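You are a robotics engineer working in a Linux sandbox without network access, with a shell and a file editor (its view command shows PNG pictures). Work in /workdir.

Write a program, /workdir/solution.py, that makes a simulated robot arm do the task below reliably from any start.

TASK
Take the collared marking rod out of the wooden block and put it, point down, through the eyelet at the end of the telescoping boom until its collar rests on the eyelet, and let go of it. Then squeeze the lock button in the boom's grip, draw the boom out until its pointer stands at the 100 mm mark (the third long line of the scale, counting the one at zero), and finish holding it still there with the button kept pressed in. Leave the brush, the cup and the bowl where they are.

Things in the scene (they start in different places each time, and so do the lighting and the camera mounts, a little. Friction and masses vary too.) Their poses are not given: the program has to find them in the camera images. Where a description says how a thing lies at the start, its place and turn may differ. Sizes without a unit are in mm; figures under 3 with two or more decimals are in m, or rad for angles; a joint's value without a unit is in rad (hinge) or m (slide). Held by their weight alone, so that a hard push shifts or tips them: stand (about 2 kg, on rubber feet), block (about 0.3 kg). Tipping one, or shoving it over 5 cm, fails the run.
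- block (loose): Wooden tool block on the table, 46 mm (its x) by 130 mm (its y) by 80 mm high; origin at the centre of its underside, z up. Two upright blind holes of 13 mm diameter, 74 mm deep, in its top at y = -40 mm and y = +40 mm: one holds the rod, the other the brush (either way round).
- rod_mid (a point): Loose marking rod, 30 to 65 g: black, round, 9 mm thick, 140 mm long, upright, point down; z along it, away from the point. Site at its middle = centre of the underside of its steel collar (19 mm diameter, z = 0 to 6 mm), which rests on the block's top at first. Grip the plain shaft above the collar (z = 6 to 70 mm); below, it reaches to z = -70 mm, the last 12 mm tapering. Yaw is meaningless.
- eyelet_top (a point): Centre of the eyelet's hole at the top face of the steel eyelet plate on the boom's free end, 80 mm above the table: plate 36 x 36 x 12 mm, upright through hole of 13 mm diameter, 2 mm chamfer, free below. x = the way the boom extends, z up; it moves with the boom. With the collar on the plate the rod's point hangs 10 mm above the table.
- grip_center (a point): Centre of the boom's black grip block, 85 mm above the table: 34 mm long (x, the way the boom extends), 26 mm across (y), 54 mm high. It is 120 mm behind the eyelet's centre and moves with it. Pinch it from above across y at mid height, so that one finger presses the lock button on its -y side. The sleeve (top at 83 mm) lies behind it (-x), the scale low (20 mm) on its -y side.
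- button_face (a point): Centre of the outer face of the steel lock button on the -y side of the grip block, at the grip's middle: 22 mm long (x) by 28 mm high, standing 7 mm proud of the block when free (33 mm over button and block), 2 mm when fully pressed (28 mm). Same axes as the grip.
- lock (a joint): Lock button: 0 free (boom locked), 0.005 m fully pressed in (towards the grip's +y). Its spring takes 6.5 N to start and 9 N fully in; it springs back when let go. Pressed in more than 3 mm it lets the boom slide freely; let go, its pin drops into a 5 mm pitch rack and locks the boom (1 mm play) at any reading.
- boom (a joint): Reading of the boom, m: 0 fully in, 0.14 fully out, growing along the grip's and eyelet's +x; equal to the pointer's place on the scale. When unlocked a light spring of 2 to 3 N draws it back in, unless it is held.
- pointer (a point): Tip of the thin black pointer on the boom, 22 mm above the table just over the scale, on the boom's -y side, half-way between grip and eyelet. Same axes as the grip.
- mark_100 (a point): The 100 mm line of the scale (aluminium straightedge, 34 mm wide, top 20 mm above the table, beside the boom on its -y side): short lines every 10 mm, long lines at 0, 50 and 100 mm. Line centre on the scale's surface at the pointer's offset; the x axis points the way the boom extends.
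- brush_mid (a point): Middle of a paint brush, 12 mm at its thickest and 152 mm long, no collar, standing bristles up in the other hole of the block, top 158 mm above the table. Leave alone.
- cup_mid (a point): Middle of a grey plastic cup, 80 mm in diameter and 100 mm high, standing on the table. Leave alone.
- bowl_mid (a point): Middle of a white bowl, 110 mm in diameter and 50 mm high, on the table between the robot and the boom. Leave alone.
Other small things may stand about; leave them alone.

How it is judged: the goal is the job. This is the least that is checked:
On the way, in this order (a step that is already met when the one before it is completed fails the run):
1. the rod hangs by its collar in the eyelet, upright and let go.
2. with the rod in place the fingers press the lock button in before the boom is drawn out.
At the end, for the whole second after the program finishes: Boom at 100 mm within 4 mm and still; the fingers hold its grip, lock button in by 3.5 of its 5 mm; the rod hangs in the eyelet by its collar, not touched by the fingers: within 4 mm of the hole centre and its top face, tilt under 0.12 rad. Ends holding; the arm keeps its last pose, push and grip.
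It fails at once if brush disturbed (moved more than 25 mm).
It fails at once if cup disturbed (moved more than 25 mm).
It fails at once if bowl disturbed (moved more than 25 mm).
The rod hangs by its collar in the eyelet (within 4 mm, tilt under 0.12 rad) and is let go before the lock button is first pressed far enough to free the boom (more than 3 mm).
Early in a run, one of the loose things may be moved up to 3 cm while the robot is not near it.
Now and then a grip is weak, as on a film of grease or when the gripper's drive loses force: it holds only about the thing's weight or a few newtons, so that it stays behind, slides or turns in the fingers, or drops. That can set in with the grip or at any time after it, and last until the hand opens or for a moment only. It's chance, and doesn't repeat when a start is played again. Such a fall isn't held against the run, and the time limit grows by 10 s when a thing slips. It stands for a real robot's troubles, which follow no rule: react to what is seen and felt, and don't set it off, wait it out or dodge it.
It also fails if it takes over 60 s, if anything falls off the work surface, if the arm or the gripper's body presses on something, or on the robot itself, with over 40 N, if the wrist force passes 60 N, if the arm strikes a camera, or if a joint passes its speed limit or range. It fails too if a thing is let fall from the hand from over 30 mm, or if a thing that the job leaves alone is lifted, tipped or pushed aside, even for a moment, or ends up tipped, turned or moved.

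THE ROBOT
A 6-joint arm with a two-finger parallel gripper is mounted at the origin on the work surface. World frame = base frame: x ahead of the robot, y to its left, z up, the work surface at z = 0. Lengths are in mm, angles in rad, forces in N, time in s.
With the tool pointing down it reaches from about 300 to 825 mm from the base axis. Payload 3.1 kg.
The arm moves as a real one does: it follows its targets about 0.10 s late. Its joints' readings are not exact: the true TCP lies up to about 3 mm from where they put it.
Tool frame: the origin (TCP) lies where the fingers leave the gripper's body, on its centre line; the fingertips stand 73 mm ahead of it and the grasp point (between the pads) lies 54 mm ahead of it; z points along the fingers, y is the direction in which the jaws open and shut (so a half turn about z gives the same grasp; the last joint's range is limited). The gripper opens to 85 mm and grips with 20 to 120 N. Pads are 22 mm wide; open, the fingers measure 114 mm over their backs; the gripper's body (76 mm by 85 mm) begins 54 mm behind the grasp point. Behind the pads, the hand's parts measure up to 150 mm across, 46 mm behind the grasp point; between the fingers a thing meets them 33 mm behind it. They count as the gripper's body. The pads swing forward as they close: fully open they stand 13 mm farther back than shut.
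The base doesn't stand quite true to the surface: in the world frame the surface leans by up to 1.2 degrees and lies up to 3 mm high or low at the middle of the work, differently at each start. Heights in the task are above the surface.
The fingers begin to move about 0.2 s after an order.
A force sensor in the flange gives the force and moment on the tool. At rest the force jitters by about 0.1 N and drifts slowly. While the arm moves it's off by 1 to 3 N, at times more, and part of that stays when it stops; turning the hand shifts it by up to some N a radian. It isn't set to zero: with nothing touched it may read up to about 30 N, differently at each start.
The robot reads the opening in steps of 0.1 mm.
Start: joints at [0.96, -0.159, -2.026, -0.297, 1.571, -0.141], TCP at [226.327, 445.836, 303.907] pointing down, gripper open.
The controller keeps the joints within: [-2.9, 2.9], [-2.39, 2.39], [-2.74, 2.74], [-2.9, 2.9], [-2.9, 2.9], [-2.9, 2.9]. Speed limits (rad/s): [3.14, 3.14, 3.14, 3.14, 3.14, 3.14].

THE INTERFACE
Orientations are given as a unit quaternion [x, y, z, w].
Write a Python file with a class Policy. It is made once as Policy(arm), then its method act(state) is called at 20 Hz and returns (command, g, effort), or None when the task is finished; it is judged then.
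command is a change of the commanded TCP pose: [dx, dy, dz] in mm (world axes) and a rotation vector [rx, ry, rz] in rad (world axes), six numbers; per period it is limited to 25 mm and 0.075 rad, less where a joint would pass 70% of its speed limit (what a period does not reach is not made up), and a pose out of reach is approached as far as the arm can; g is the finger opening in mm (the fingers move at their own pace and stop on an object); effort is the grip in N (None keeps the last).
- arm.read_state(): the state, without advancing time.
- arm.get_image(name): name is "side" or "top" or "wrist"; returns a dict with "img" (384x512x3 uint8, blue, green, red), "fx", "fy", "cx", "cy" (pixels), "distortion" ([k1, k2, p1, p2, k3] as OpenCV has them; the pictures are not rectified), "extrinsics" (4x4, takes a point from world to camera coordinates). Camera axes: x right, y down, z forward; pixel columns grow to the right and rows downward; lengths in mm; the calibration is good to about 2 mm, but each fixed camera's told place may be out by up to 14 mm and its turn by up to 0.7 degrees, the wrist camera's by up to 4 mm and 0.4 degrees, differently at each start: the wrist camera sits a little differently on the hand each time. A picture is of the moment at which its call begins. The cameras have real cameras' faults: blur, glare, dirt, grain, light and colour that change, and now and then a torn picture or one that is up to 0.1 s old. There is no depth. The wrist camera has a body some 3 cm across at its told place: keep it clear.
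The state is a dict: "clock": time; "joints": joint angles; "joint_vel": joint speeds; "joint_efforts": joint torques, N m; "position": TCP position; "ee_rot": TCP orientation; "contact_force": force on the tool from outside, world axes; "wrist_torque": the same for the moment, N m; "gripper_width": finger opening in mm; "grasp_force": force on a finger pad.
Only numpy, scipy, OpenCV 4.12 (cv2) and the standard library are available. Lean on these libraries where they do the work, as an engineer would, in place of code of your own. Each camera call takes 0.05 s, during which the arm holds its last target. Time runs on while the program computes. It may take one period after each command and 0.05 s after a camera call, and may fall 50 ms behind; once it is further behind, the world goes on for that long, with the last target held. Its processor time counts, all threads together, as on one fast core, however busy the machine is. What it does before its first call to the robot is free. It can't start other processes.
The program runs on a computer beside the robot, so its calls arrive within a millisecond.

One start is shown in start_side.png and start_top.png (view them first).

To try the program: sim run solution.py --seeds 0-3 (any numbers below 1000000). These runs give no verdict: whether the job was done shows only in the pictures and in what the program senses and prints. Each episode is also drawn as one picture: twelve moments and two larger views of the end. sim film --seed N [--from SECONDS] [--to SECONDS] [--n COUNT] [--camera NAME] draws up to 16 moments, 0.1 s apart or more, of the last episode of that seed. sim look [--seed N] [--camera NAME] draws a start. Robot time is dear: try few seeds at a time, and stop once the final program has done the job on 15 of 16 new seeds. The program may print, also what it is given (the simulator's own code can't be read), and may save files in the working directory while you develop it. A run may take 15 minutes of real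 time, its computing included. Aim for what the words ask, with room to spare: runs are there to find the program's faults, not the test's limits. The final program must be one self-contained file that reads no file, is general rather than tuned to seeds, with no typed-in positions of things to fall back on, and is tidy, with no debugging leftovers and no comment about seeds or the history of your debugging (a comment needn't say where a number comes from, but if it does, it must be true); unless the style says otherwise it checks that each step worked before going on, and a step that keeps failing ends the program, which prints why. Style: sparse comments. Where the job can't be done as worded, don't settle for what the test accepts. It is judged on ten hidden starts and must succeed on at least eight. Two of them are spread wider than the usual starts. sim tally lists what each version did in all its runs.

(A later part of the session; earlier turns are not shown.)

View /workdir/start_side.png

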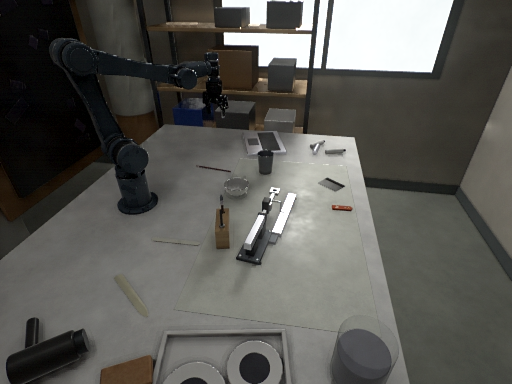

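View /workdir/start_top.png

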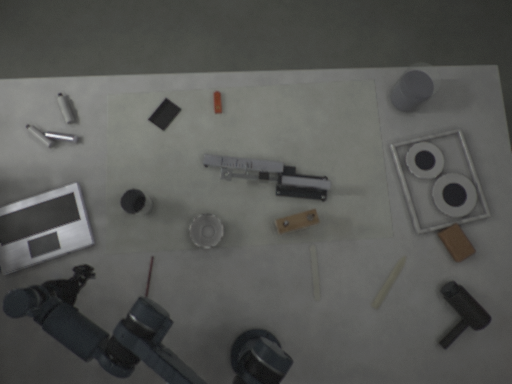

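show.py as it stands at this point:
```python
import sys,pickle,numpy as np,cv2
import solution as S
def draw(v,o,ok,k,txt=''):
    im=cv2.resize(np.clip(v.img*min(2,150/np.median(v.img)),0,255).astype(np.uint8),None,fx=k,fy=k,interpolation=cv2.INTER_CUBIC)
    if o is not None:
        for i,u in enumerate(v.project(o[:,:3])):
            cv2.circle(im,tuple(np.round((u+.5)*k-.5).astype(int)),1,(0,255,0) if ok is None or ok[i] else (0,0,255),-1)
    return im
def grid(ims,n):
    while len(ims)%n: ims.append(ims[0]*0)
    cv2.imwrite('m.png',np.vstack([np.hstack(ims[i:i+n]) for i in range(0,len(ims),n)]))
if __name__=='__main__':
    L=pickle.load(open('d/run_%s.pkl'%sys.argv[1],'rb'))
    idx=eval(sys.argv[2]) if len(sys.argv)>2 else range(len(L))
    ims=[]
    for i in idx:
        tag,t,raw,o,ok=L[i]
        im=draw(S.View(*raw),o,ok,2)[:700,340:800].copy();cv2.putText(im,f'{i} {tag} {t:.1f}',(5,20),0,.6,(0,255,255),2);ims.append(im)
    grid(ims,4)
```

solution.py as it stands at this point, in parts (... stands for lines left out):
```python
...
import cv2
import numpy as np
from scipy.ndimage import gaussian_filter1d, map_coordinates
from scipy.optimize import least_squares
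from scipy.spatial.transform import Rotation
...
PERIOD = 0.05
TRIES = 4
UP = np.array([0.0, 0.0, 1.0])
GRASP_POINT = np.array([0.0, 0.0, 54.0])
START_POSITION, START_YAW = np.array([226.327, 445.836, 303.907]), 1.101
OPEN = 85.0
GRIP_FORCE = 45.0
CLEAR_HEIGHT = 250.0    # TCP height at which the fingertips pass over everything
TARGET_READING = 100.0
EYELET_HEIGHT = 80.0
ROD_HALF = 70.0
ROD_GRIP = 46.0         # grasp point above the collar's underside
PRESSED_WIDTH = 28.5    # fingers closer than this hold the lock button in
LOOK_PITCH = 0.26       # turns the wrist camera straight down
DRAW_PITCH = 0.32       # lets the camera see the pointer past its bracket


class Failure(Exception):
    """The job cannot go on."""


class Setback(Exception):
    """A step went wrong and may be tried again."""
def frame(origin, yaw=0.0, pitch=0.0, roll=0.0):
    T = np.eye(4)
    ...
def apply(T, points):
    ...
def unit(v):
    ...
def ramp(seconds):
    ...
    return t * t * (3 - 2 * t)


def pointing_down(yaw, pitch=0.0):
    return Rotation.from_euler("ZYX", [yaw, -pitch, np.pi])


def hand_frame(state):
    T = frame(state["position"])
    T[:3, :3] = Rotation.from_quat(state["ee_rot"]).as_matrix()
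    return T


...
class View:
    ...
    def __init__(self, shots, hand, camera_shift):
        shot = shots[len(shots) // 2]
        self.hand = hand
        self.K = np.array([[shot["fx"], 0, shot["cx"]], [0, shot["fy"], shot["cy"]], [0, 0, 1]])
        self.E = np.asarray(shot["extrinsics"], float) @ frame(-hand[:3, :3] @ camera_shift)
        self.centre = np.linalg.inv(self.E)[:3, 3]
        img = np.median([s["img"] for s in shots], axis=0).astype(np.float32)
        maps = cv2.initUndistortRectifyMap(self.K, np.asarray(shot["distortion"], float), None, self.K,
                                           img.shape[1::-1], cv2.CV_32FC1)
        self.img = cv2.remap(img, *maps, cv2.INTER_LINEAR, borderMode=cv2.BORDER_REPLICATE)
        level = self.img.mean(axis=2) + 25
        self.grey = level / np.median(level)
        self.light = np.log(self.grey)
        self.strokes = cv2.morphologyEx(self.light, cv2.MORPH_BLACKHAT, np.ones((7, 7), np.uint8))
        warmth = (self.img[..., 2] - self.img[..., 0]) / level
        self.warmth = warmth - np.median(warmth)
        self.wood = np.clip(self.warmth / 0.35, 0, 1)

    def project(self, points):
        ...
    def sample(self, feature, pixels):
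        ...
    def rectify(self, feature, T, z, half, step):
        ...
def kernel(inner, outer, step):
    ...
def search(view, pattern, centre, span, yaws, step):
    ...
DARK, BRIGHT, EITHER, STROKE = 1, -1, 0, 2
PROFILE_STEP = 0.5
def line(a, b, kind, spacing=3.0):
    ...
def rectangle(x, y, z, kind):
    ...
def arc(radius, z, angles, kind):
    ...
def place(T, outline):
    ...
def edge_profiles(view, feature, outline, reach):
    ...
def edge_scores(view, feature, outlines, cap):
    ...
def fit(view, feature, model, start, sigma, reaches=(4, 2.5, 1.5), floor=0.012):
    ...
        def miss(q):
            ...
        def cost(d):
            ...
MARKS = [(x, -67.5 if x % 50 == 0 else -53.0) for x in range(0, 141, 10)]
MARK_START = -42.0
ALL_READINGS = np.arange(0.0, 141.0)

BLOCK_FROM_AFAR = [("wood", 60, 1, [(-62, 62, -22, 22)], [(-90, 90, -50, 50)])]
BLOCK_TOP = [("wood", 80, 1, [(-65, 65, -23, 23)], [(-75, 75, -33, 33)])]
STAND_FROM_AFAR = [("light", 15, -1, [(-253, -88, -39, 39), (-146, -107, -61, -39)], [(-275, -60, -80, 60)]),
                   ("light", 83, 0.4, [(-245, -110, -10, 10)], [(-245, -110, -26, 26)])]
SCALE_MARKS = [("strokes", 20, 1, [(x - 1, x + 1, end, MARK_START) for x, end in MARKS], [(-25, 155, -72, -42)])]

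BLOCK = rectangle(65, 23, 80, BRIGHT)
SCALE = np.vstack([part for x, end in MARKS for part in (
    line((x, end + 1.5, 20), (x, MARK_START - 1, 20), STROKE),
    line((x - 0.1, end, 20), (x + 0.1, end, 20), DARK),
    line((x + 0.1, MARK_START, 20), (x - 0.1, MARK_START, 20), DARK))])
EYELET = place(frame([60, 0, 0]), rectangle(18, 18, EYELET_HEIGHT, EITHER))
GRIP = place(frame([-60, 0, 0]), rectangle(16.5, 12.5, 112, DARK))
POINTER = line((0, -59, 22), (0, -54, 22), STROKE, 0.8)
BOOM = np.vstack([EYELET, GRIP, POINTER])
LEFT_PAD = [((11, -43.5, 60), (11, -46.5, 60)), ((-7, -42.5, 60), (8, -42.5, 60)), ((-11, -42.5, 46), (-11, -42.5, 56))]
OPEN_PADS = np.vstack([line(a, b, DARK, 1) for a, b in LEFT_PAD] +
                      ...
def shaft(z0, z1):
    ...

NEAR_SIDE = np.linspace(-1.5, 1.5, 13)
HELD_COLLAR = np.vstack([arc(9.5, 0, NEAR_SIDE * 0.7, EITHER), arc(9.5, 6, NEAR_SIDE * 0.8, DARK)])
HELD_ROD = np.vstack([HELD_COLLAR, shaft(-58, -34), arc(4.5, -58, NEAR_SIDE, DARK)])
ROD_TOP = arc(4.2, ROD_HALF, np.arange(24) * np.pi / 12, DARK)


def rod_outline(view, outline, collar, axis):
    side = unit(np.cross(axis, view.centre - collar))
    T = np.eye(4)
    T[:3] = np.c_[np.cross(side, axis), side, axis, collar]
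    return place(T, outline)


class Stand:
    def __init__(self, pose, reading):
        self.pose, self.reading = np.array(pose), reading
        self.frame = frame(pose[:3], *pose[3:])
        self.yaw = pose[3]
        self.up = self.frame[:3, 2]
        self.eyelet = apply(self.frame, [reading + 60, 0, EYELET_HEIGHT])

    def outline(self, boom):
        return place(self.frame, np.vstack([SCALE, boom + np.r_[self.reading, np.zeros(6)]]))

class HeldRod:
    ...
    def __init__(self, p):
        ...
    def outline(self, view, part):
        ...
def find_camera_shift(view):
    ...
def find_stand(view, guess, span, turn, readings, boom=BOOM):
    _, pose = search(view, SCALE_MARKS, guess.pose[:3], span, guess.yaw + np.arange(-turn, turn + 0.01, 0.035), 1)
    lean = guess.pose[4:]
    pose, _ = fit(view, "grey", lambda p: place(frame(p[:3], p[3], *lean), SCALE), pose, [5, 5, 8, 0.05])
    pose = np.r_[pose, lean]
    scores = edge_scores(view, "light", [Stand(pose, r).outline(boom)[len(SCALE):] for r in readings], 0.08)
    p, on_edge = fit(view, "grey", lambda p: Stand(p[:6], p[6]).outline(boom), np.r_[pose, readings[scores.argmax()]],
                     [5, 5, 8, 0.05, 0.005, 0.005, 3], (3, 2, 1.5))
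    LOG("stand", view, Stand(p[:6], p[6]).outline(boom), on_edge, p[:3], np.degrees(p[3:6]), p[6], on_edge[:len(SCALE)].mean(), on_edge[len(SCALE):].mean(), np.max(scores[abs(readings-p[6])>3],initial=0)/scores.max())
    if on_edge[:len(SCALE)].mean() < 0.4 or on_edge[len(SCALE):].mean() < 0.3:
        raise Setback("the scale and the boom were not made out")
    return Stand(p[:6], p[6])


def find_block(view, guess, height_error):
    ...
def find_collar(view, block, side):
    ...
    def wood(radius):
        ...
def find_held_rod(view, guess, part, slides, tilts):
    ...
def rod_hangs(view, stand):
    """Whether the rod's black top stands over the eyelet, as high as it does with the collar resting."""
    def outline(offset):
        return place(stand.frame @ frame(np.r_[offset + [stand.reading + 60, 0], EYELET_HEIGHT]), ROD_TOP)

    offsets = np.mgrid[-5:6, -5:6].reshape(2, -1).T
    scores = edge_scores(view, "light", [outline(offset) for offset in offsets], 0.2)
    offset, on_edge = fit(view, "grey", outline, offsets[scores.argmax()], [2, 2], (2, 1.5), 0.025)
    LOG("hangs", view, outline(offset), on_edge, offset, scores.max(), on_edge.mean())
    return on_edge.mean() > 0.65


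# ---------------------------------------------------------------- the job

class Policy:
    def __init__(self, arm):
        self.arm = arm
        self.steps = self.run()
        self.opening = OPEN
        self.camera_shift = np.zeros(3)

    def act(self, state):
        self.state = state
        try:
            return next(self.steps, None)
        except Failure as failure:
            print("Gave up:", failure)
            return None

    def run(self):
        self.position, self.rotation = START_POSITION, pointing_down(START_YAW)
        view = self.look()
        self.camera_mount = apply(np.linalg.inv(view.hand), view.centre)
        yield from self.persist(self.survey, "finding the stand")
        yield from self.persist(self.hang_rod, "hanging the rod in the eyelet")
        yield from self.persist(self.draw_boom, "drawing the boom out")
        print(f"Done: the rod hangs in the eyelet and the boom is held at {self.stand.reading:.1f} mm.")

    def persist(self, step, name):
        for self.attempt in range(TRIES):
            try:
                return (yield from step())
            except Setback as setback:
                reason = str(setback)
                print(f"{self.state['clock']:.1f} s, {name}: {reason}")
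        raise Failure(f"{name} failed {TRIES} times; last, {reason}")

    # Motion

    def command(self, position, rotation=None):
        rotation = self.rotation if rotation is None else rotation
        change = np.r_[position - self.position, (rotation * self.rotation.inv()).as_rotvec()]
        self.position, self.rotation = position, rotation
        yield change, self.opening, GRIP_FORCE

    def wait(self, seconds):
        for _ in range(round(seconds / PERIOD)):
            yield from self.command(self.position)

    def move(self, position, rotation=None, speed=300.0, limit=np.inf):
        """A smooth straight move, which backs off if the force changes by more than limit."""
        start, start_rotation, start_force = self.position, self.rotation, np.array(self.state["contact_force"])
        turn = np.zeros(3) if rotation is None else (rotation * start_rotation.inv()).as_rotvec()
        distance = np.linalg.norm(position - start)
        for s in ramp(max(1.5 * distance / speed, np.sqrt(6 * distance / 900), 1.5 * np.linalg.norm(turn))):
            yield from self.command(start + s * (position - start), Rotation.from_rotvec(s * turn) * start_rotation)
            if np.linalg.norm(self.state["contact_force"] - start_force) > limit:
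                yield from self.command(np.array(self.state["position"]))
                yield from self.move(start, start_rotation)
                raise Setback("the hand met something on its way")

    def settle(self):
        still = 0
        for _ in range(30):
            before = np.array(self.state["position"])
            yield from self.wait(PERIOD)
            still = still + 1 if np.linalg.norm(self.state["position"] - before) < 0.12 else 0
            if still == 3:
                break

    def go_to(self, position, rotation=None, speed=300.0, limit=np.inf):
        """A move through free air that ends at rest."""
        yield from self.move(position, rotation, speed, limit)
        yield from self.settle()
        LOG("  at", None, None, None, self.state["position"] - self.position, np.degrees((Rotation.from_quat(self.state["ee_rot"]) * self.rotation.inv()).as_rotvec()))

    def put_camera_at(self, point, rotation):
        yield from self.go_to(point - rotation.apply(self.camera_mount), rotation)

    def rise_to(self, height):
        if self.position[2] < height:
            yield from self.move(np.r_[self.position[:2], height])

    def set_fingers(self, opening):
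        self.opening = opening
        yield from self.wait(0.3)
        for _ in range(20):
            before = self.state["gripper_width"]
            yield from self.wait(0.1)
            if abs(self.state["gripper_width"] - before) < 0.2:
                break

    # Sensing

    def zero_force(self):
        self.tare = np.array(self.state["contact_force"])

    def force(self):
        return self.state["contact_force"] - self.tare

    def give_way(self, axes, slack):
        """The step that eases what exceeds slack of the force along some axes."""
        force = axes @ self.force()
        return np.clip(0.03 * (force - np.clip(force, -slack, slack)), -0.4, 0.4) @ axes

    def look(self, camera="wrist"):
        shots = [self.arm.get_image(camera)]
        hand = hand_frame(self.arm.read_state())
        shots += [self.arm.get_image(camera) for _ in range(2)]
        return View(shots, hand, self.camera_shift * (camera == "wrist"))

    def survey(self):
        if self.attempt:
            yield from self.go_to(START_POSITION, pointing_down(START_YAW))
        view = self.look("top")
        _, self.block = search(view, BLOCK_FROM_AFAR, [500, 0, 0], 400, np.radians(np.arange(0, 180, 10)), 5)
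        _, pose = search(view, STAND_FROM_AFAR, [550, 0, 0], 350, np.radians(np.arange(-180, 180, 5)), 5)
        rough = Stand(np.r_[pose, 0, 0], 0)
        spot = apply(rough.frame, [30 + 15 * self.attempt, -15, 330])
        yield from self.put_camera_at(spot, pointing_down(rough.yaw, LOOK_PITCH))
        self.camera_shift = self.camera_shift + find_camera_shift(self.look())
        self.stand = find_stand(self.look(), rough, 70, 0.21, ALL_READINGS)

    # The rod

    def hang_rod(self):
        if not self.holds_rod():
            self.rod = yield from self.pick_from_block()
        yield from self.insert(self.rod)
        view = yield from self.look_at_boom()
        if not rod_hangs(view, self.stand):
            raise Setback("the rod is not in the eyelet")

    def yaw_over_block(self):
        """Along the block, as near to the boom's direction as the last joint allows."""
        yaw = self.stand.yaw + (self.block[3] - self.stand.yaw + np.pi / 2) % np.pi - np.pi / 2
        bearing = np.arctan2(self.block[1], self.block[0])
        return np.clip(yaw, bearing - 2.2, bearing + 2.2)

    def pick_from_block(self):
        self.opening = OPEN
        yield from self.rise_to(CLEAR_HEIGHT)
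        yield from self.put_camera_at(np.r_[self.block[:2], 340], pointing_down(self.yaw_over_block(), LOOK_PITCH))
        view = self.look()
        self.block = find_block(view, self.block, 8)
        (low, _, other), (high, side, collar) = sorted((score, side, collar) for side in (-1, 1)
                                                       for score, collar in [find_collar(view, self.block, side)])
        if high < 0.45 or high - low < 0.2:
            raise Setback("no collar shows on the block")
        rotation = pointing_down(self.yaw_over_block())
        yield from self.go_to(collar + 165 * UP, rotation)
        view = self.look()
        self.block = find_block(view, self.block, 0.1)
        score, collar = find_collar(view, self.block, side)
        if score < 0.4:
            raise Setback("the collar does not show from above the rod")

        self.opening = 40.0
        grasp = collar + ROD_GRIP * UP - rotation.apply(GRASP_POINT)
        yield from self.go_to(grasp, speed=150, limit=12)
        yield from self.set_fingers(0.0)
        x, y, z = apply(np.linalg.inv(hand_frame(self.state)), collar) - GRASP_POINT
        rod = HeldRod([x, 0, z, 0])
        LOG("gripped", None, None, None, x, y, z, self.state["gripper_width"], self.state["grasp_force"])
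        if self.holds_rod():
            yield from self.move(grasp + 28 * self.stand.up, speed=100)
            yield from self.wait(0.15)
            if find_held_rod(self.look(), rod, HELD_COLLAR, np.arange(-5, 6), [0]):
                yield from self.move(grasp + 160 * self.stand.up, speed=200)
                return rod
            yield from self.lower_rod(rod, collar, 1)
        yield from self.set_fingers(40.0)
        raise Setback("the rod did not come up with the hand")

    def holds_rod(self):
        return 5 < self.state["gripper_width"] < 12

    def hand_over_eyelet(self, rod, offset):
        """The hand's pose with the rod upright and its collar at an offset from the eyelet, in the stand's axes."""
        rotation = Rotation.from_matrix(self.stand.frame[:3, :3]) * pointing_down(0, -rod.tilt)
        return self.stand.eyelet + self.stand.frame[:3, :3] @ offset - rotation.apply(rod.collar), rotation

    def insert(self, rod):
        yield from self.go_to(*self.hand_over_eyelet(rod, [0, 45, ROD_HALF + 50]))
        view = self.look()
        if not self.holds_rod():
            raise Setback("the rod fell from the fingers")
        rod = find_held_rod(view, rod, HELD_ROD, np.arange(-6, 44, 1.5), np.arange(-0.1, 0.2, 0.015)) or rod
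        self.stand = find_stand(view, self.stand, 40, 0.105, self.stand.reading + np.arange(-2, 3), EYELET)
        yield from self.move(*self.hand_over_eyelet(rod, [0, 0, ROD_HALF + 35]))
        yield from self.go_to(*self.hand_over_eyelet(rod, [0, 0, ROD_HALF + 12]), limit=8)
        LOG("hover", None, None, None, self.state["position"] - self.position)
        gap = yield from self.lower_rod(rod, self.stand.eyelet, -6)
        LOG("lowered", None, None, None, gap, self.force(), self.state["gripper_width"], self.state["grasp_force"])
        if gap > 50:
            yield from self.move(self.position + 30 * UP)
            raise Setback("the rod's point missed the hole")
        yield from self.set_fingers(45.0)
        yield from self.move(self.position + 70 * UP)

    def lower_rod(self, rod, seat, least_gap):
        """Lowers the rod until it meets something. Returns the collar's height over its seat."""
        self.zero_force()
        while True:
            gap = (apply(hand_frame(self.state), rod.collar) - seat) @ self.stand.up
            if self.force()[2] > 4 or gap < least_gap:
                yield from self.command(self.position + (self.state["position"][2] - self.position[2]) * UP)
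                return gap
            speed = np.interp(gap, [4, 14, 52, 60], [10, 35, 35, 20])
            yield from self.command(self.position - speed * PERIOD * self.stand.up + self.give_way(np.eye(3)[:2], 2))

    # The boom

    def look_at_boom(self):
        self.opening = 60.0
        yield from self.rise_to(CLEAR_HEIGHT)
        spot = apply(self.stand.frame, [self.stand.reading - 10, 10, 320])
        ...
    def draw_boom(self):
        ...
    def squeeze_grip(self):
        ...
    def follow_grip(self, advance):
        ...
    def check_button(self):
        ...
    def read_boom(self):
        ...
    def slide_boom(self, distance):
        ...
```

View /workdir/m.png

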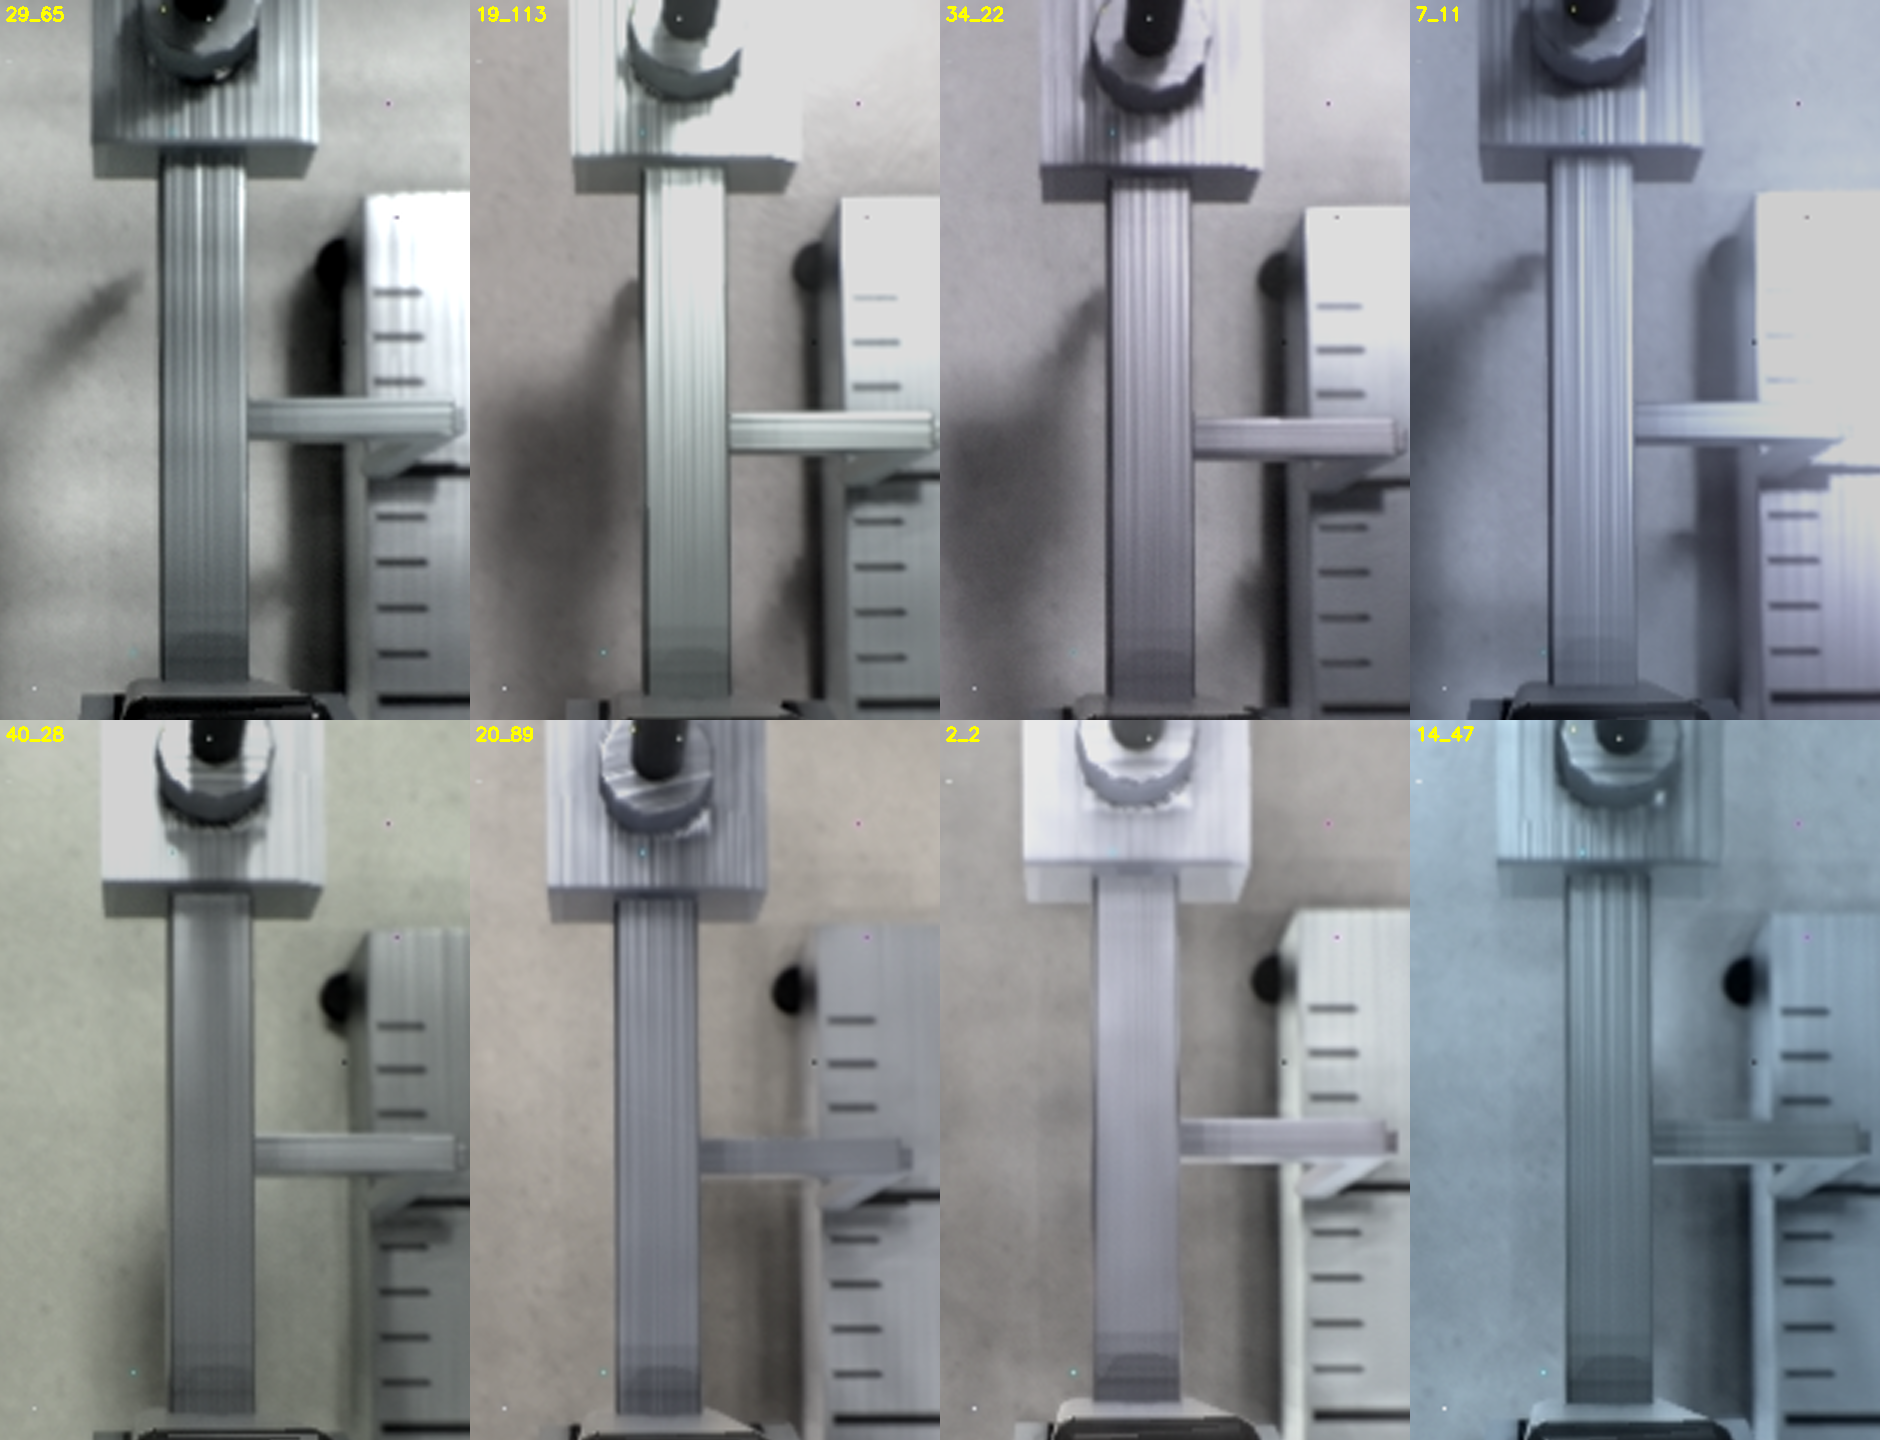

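```bash
cd /workdir; cp solution.py v1.py; cat > exp.py <<'E'

def hang(self):
    rod = yield from self.pick_from_block()
    p,r=self.hand_over_eyelet(rod, [0, 45, ROD_HALF + 50])
    n=0; when=int(abs(self.state['contact_force'][0])*100)%3*13+14
    for c in self.go_to(p,r):
        n+=1
        if n==when: self.opening=14; at=self.state['position'].copy()
        yield c
    if n<when: self.opening=14; at=self.state['position'].copy()
    print('drop at',when,n,at,self.stand.pose,self.block)
    yield from self.wait(.5)
    self.opening=OPEN
    d=self.stand.frame[:3,0]
    yield from self.put_camera_at(np.r_[(at-50*d)[:2],430],pointing_down(self.stand.yaw,LOOK_PITCH))
    LOG('fallen',self.look(),np.c_[self.stand.pose,np.r_[self.block,self.stand.reading,0],np.r_[at,0,0,0]],None)
    yield from self.wait(1.5)
    LOG('fallen2',self.look(),None,None)
    raise Failure('x')
Policy.hang_rod=hang
E
cat solution.py exp.py shim.py > dev2.py; sim run dev2.py --seeds 16-21 | grep -E "seed|drop|END|!!|rror"
```

```text
seed 16: ran (18.76 s, 0.61 s of it while the program computed)
    drop at 40 44 [607.78 101.07 302.03] [636.37   2.58   2.53   1.38   0.01  -0.01] [ 449.92 -106.94    1.59    1.27]
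    END 17.3 32_4
seed 17: ran (20.46 s, 0.61 s of it while the program computed)
    drop at 27 38 [580.46 -30.82 305.93] [ 644.1  -114.67    0.77    1.56   -0.01   -0.01] [ 439.97 -214.09   -3.66    1.63]
    END 19.0 64_7
seed 18: ran (19.1 s, 0.8 s of it while the program computed)
    drop at 27 41 [596.44 129.7  308.68] [637.51  62.67   5.75   1.36  -0.    -0.01] [ 465.53 -127.52   -1.42    1.69]
    END 17.6 28_44
seed 19: ran (20.96 s, 0.71 s of it while the program computed)
    drop at 27 46 [595.04 -59.69 312.68] [680.98 -71.47   2.83   1.55  -0.    -0.01] [ 497.28 -259.33   -5.56    1.63]
    END 19.5 25_60
seed 20: ran (19.15 s, 0.45 s of it while the program computed)
    drop at 14 38 [509.24 -67.79 323.32] [610.63 -46.68   1.89   1.41   0.    -0.01] [ 456.84 -185.7    -0.14    1.46]
    END 17.7 57_15
seed 21: ran (19.88 s, 0.43 s of it while the program computed)
    drop at 14 41 [ 374.57 -236.53  335.94] [ 513.76 -128.49    1.67    1.5    -0.      0.01] [ 324.1  -274.85    5.97    1.86]
    END 18.4 39_28
seed 16 drawn, picture: /workdir/pics/film_32_16.png
seed 17 drawn, picture: /workdir/pics/film_32_17.png
seed 18 drawn, picture: /workdir/pics/film_32_18.png
seed 19 drawn, picture: /workdir/pics/film_32_19.png
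seed 20 drawn, picture: /workdir/pics/film_32_20.png
seed 21 drawn, picture: /workdir/pics/film_32_21.png
```

```bash
cd /workdir; python3 - <<'E'
from show import *
ims=[]
for k in '32_4 64_7 28_44 25_60 57_15 39_28'.split():
    L=pickle.load(open(f'd/run_{k}.pkl','rb'))
    for l in L[-2:]: ims.append(draw(S.View(*l[2]),None,None,1))
grid(ims,4)
E
```

View /workdir/m.png

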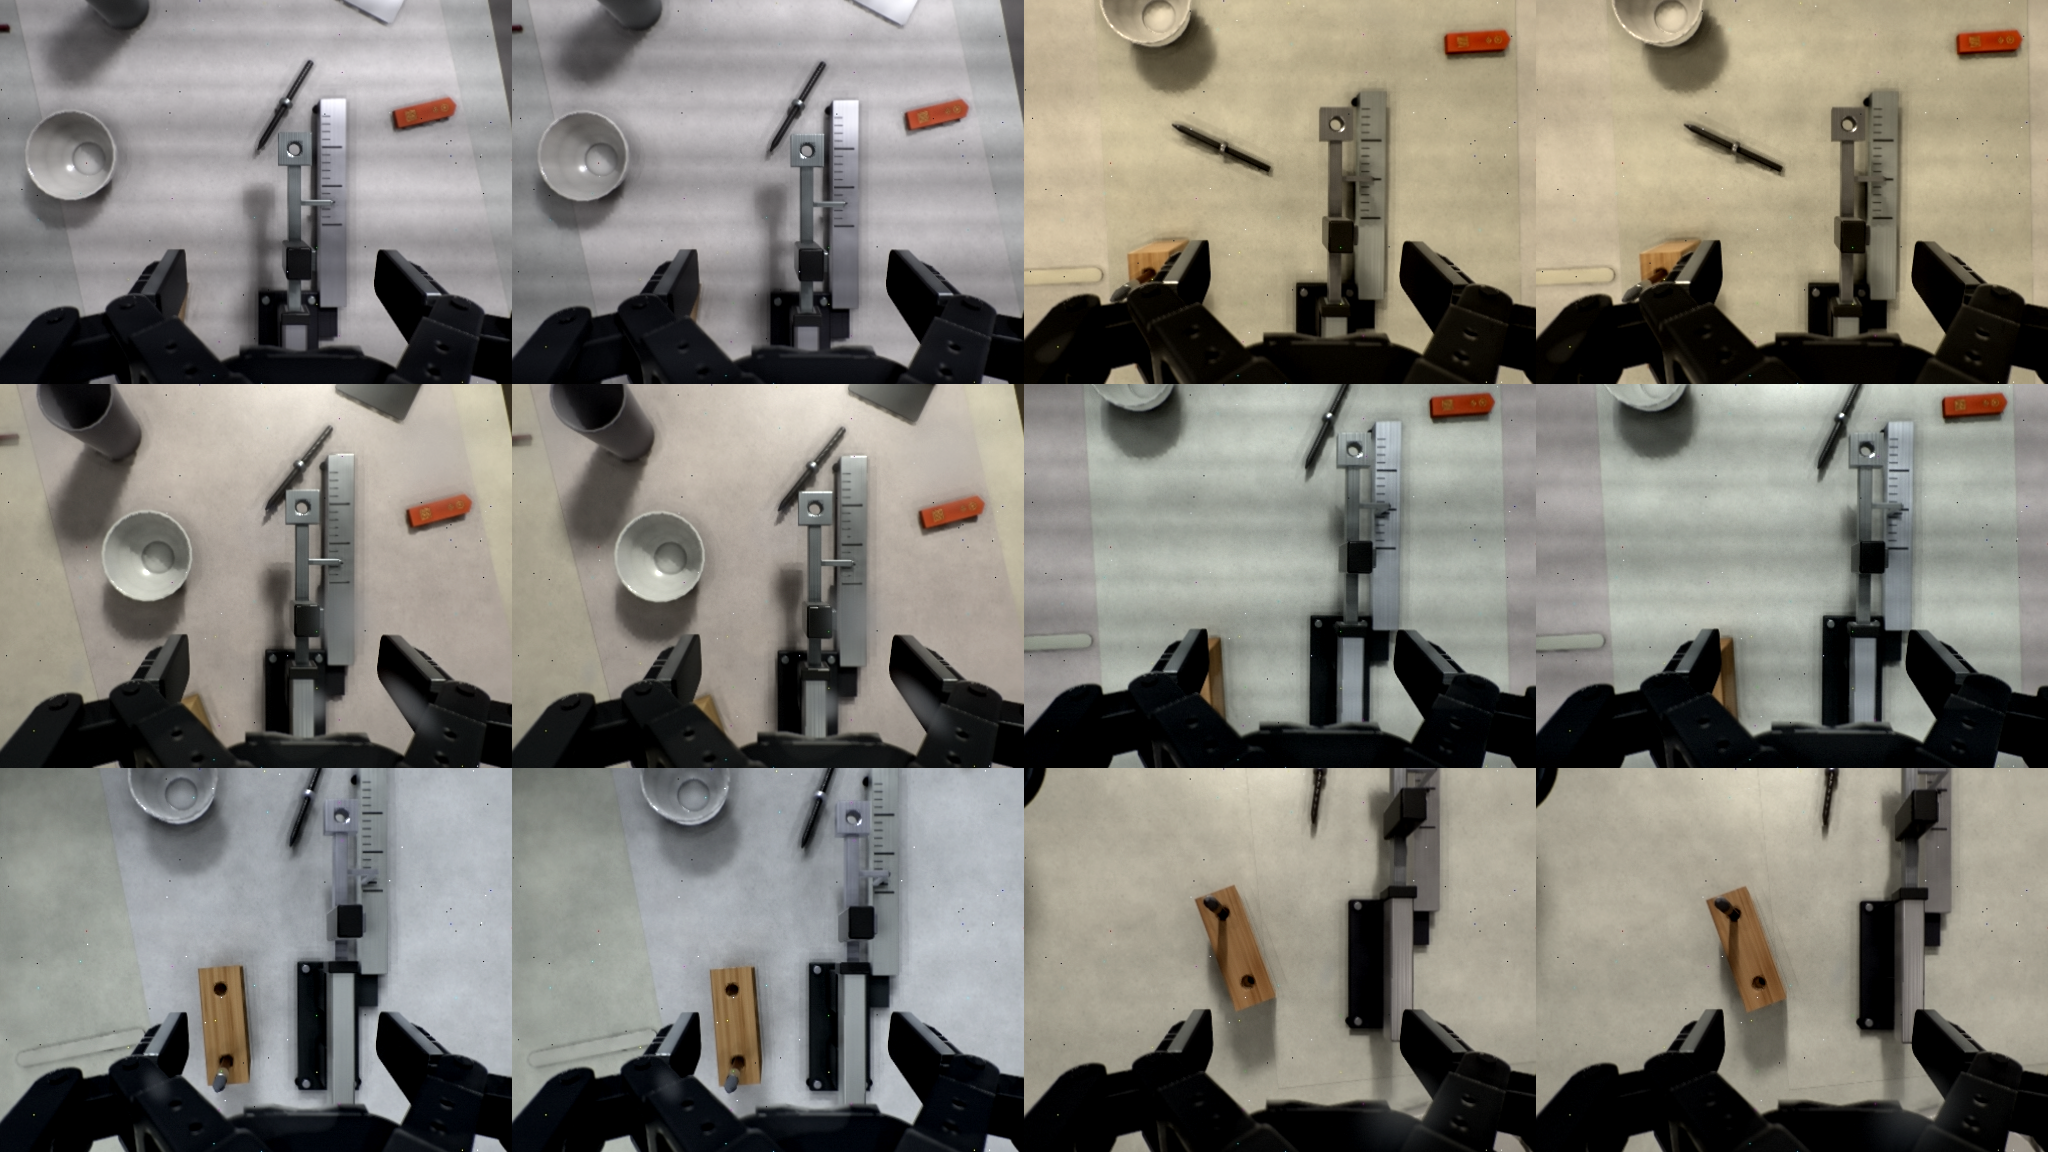

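```bash
cd /workdir; python3 - <<'E'
s=open('solution.py').read()
def rep(a,b):
    global s
    assert s.count(a)==1,a
    s=s.replace(a,b)
def between(a,b,new):
    global s
    i=s.index(a);j=s.index(b,i) if b else len(s)
    s=s[:i]+new+s[j:]
rep("DRAW_PITCH = 0.32       # lets the camera see the pointer past its bracket\n","DRAW_PITCH = 0.32       # lets the camera see the pointer past its bracket\nSCOOP_PITCH = np.pi / 4  # a lying rod is gripped at this slant, and stood up at the opposite one\n")
rep('''def hand_frame''','''def hand_angles(rotation):
    return (rotation * pointing_down(0)).as_euler("ZYX")


def hand_frame''')
rep('''        warmth = (self''','''        self.bars = cv2.morphologyEx(self.light, cv2.MORPH_BLACKHAT, np.ones((13, 13), np.uint8))
        warmth = (self''')
rep('''
BLOCK = rectangle''','''ROD_FROM_AFAR = [(feature, 0, weight, [(-66, 66, -3, 3)], [(-80, 80, -14, 14)])
                 for feature, weight in (("bars", 1), ("wood", -1))]

BLOCK = rectangle''')
rep('''

def rod_outline''','''
ROD_ENDS = np.vstack([line((0, -4.2, -59), (0, -1.2, -68), DARK, 1.5), line((0, 1.2, -68), (0, 4.2, -59), DARK, 1.5),
                      line((0, 3.5, 70), (0, -3.5, 70), DARK, 1), shaft(60, 69)])
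LYING_ROD = np.vstack([ROD_ENDS, shaft(-56, -4), shaft(10, 60)])


def rod_outline''')
rep('''        self.eyelet = apply(self.frame, [reading + 60, 0, EYELET_HEIGHT])
''','''        self.eyelet = apply(self.frame, [reading + 60, 0, EYELET_HEIGHT])

    def over_table(self, xy, height):
        return np.r_[xy, self.pose[2] - (xy - self.pose[:2]) @ self.up[:2] + height]
''')
rep('''# ---------------------------------------------------------------- the job''','''def spot_fallen_rod(view, stand, centre, span):
    """Rough [x, y, z, yaw] of a thin dark bar on the table beside the stand, or None."""
    for x, y, z in (((-260, 165), (-76, -36), (0, 20)), ((-260, stand.reading + 40), (-40, 10), (0, 112))):
        corners = view.project(apply(stand.frame, np.reshape(np.meshgrid(x, y, z), (3, -1)).T))
        cv2.fillConvexPoly(view.bars, cv2.convexHull(corners.astype(np.int32)), 0)
    score, pose = search(view, ROD_FROM_AFAR, stand.over_table(centre[:2], 8), span, np.radians(np.arange(0, 180, 3)), 2)
    LOG("spot", view, place(frame(pose[:3], pose[3]), rectangle(70, 5, 0, 0)), None, score, pose)
    return pose if score > 0.2 else None


def find_fallen_rod(view, rough):
    """The collar of a lying rod and the heading of its point."""
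    def outline(p, part=LYING_ROD):
        return rod_outline(view, part, np.r_[p[:2], rough[2]], -frame(0, p[2])[:3, 0])

    p, _ = fit(view, "grey", lambda p: outline(p)[len(ROD_ENDS):], rough[[0, 1, 3]], [3, 3, 0.05], floor=0.02)
    along = frame(0, p[2])[:3, 0]
    grid = [p + shift * along + [0, 0, turn] for shift in np.arange(-14, 15) for turn in (0, np.pi)]
    scores = edge_scores(view, "light", [outline(q, ROD_ENDS) for q in grid], 0.25)
    p, on_edge = fit(view, "grey", outline, grid[scores.argmax()], [2, 2, 0.02], (2, 1.5), 0.02)
    LOG("lying", view, outline(p), on_edge, p, scores[::2].max(), scores[1::2].max(), on_edge.mean())
    if on_edge.mean() < 0.5:
        raise Setback("what lies on the table does not look like the rod")
    return np.r_[p[:2], rough[2]], p[2]


def room_for_hand(view, collar, heading):
    """Whether the table shows no sharp outlines where the slanted hand will be, behind the rod's blunt end."""
    back, side = np.mgrid[85:190:1.0, -50:51:1.0]
    points = np.stack([-back, side, back - 75], axis=-1)
    patch = view.sample("light", view.project(apply(frame(collar, heading), points)))
    slope = np.nan_to_num(np.hypot(*np.gradient(cv2.GaussianBlur(patch, (0, 0), 1))))
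    LOG("room", None, None, None, (slope > 0.08).sum(), slope.max())
    return (slope > 0.08).sum() < 80


# ---------------------------------------------------------------- the job''')
between("        start, start_rotation, start_force","            if np.linalg.norm(self.state[\"contact_force\"] - start","""        start, start_rotation, start_force = self.position, self.rotation, np.array(self.state["contact_force"])
        # Blending the angles keeps the last joint from turning the way round that its range forbids.
        angles = hand_angles(start_rotation)
        turn = np.zeros(3) if rotation is None else hand_angles(rotation) - angles
        distance = np.linalg.norm(position - start)
        for s in ramp(max(1.5 * distance / speed, np.sqrt(6 * distance / 900), 1.25 * np.linalg.norm(turn))):
            yield from self.command(start + s * (position - start),
                                    Rotation.from_euler("ZYX", angles + s * turn) * pointing_down(0))
""")
rep('''.as_rotvec()))

    def put_camera''','''.as_rotvec()))
        reached = Rotation.from_quat(self.state["ee_rot"])
        if np.linalg.norm(self.state["position"] - position) > 8 or (reached * self.rotation.inv()).magnitude() > 0.03:
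            self.position, self.rotation = np.array(self.state["position"]), reached
            raise Setback("the arm did not reach its pose")

    def put_camera''')
rep("        self.camera_shift = np.zeros(3)\n","        self.camera_shift = np.zeros(3)\n        self.rod = None\n        self.rod_fell = False\n")
between("    def hang_rod","    def yaw_over_block",'''    def hang_rod(self):
        if not self.holds_rod():
            yield from self.pick_from_table() if self.rod_fell else self.pick_from_block()
        self.rod_fell = True
        yield from self.insert()
        view = yield from self.look_at_boom()
        if not rod_hangs(view, self.stand):
            raise Setback("the rod is not in the eyelet")

''')
rep("        self.rod_fell = False\n","        self.rod_out = False\n")
s=s.replace("self.rod_fell","self.rod_out")
rep('''            raise Setback("no collar shows''','''            self.rod_out = self.rod is not None
            raise Setback("no collar shows''')
rep("(low, _, other), (high","(low, _, _), (high")
between("        rod = HeldRod([x, 0, z, 0])","    def holds_rod",'''        self.rod = HeldRod([x, 0, z, 0])
        LOG("gripped", None, None, None, x, y, z, self.state["gripper_width"], self.state["grasp_force"])
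        if self.holds_rod():
            yield from self.move(grasp + 28 * self.stand.up, speed=100)
            yield from self.wait(0.15)
            if find_held_rod(self.look(), self.rod, HELD_COLLAR, np.arange(-5, 6), [0]):
                yield from self.move(grasp + 160 * self.stand.up, speed=200)
            else:
                yield from self.lower_rod(collar, 1)
                yield from self.set_fingers(40.0)
        if not self.holds_rod():
            raise Setback("the rod did not come up with the hand")

    def locate_fallen_rod(self):
        self.opening = OPEN
        yield from self.rise_to(CLEAR_HEIGHT)
        rotation = pointing_down(self.stand.yaw, LOOK_PITCH)
        for centre in (apply(self.stand.frame, [self.stand.reading + 20, 70, 0]), self.block[:3]):
            yield from self.put_camera_at(np.r_[centre[:2], 470], rotation)
            rough = spot_fallen_rod(self.look(), self.stand, centre, 280)
            if rough is not None:
                yield from self.put_camera_at(np.r_[rough[:2] - 25 * self.stand.frame[:2, 0], 340], rotation)
                view = self.look()
                rough = spot_fallen_rod(view, self.stand, rough, 50)
            if rough is not None:
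                collar, heading = find_fallen_rod(view, rough)
                if not room_for_hand(view, collar, heading):
                    raise Failure("the rod fell where the hand cannot reach it without touching other things")
                return collar, heading
        raise Failure("the rod fell and is nowhere to be seen")

    def pick_from_table(self):
        collar, heading = yield from self.locate_fallen_rod()
        bearing = np.arctan2(collar[1], collar[0]) - 0.15
        yaw = bearing + np.clip((heading - bearing + np.pi) % (2 * np.pi) - np.pi, -2.6, 2.6)
        rotation = pointing_down(np.clip(yaw, -3.1, 3.1), SCOOP_PITCH)
        pinch = collar - ROD_GRIP * frame(0, heading)[:3, 0]
        grasp = pinch + 24 * UP - rotation.apply(GRASP_POINT)
        away = unit(rotation.apply([0, 0, -1]) + UP)
        self.opening = 32.0
        yield from self.move(grasp + 230 * away, rotation)
        yield from self.go_to(grasp, speed=200, limit=10)
        self.zero_force()
        while self.force()[2] < 4 and self.position[2] > grasp[2] - 20:
            yield from self.command(self.position - 10 * PERIOD * UP)
        LOG("table", None, None, None, self.state["position"] - grasp, self.force())
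        yield from self.go_to(self.state["position"] + 2.5 * UP)
        yield from self.set_fingers(0.0)
        x, _, z = apply(np.linalg.inv(hand_frame(self.state)), pinch) - GRASP_POINT
        self.rod = HeldRod([x - z * np.tan(SCOOP_PITCH), 0, ROD_GRIP + z / np.cos(SCOOP_PITCH), SCOOP_PITCH])
        LOG("scooped", self.look(), None, None, self.rod.p, self.state["gripper_width"], self.force())
        yield from self.move(self.position + 240 * away, speed=200)
        if not self.holds_rod():
            raise Setback("the rod did not come up from the table")

''')
between("    def hand_over_eyelet","    # The boom",'''    def hand_over_eyelet(self, offset):
        """The hand's pose with the rod upright and its collar at an offset from the eyelet, in the stand's axes."""
        axes = self.stand.frame[:3, :3]
        backwards = abs(hand_angles(self.rotation)[0] - self.stand.yaw) > 2
        rotation = Rotation.from_matrix(axes) * pointing_down(np.pi * backwards, -self.rod.tilt)
        return self.stand.eyelet + axes @ offset - rotation.apply(self.rod.collar), rotation

    def insert(self):
        slanted = self.rod.tilt > SCOOP_PITCH / 2
        if slanted:
            yield from self.move(*self.hand_over_eyelet([0, 45, ROD_HALF + 120]))
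        yield from self.go_to(*self.hand_over_eyelet([0, 45, ROD_HALF + 50]))
        view = self.look()
        if not self.holds_rod():
            raise Setback("the rod fell from the fingers")
        self.rod = find_held_rod(view, self.rod, HELD_ROD, np.arange(-6, 44, 1.5), np.arange(-0.15, 0.2, 0.015)) or self.rod
        if not slanted:
            self.stand = find_stand(view, self.stand, 40, 0.105, self.stand.reading + np.arange(-2, 3), EYELET)
        yield from self.move(*self.hand_over_eyelet([0, 0, ROD_HALF + 35]))
        for x, y in ((0, 0), (7, 0), (-7, 0), (0, 7), (0, -7)):
            yield from self.go_to(*self.hand_over_eyelet([x, y, ROD_HALF + 12]), limit=8)
            gap = yield from self.lower_rod(self.stand.eyelet, -6)
            LOG("lowered", None, None, None, gap, self.force(), self.state["gripper_width"], self.state["grasp_force"])
            if gap < 50 or not self.holds_rod():
                yield from self.set_fingers(45.0)
                yield from self.move(self.position + self.rotation.apply([0, 0, -70]))
                return
            yield from self.move(self.position + 10 * UP)
        raise Setback("the rod's point does not find the hole")

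    def lower_rod(self, seat, least_gap):
        """Lowers the rod until it meets something. Returns the collar's height over its seat."""
        self.zero_force()
        while True:
            gap = (apply(hand_frame(self.state), self.rod.collar) - seat) @ self.stand.up
            if self.force()[2] > 4 or gap < least_gap or not self.holds_rod():
                yield from self.command(np.r_[self.position[:2], self.state["position"][2]])
                return gap
            speed = np.interp(gap, [4, 14, 52, 60], [10, 35, 35, 20])
            sideways = self.force()[:2] - np.clip(self.force()[:2], -2, 2)
            yield from self.command(self.position + np.r_[np.clip(0.05 * sideways, -0.4, 0.4), 0]
                                    - speed * PERIOD * self.stand.up)

''')
between("    def give_way","    def look(","")
rep("on_edge[:len(SCALE)].mean() < 0.4 or on_edge[len(SCALE):].mean() < 0.3","on_edge[:len(SCALE)].mean() < 0.3 or on_edge[len(SCALE):].mean() < 0.25")
open('solution.py','w').write(s)
E
cat > t6.py <<'E'
from show import *
np.set_printoptions(precision=2,suppress=True)
ims=[]
def LOG(tag,v,o,ok,*a):
    print('  ',tag,*[np.round(x,2) for x in a])
    if tag=='lying':
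        c=v.project(o[:,:3]).mean(0).astype(int); im=cv2.copyMakeBorder(draw(v,o,ok,4),280,280,280,280,0); ims.append(im[c[1]*4:c[1]*4+560,c[0]*4:c[0]*4+560])
S.LOG=LOG
for k in '32_4 64_7 28_44 25_60 57_15 39_28'.split():
    L=pickle.load(open(f'd/run_{k}.pkl','rb'));l=L[-2];print(k)
    v=S.View(*l[2]);st=S.Stand(l[3][:,0],l[3][4,1])
    r=S.spot_fallen_rod(v,st,v.centre,280)
    if r is not None:
        try: S.room_for_hand(v,*S.find_fallen_rod(v,r))
        except S.Setback as e: print(e)
    print(' empty:',end='');v=S.View(*L[1][2]);S.spot_fallen_rod(v,st,v.centre,280)
grid(ims,3)
E
python3 t6.py
```

View /workdir/m.png

```text
32_4
   spot 0.75 [660.64 159.28  10.03   0.84]
   lying [659.95 157.15   3.98] 0.21 0.25 0.98
   room 183 0.18
 empty:   spot 0.3 [490.3  -61.78  10.35   0.73]
64_7
   spot 0.68 [508.03 -22.22   8.41   2.72]
   lying [506.02 -20.39   2.7 ] 0.25 0.22 0.99
   room 1515 0.35
 empty:   spot 0.33 [ 496.05 -175.16    9.07    0.94]
28_44
   spot 0.52 [674.24 205.53  13.21   0.68]
   lying [674.02 208.98   0.68] 0.19 0.18 0.66
   room 121 0.15
 empty:   spot 0.24 [499.27 -24.48  13.98   0.68]
25_60
   spot 0.61 [665.69  87.42   9.89   1.1 ]
   lying [664.92  82.91   1.12] 0.15 0.12 0.78
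   room 0 0.04
 empty:   spot 0.31 [ 546.06 -146.92   11.11    0.79]
57_15
   spot 0.58 [598.44  63.13   8.77   1.05]
   lying [596.27  55.57   1.06] 0.1 0.06 0.63
   room 76 0.35
 empty:   spot 0.34 [ 473.53 -105.05   10.      0.73]
39_28
   spot 0.42 [ 246.91 -352.34   10.1     0.79]
   lying [ 250.15 -346.1     0.83] 0.13 0.13 0.35
what lies on the table does not look like the rod
 empty:   spot 0.29 [ 380.04 -170.3     9.71    0.79]
```

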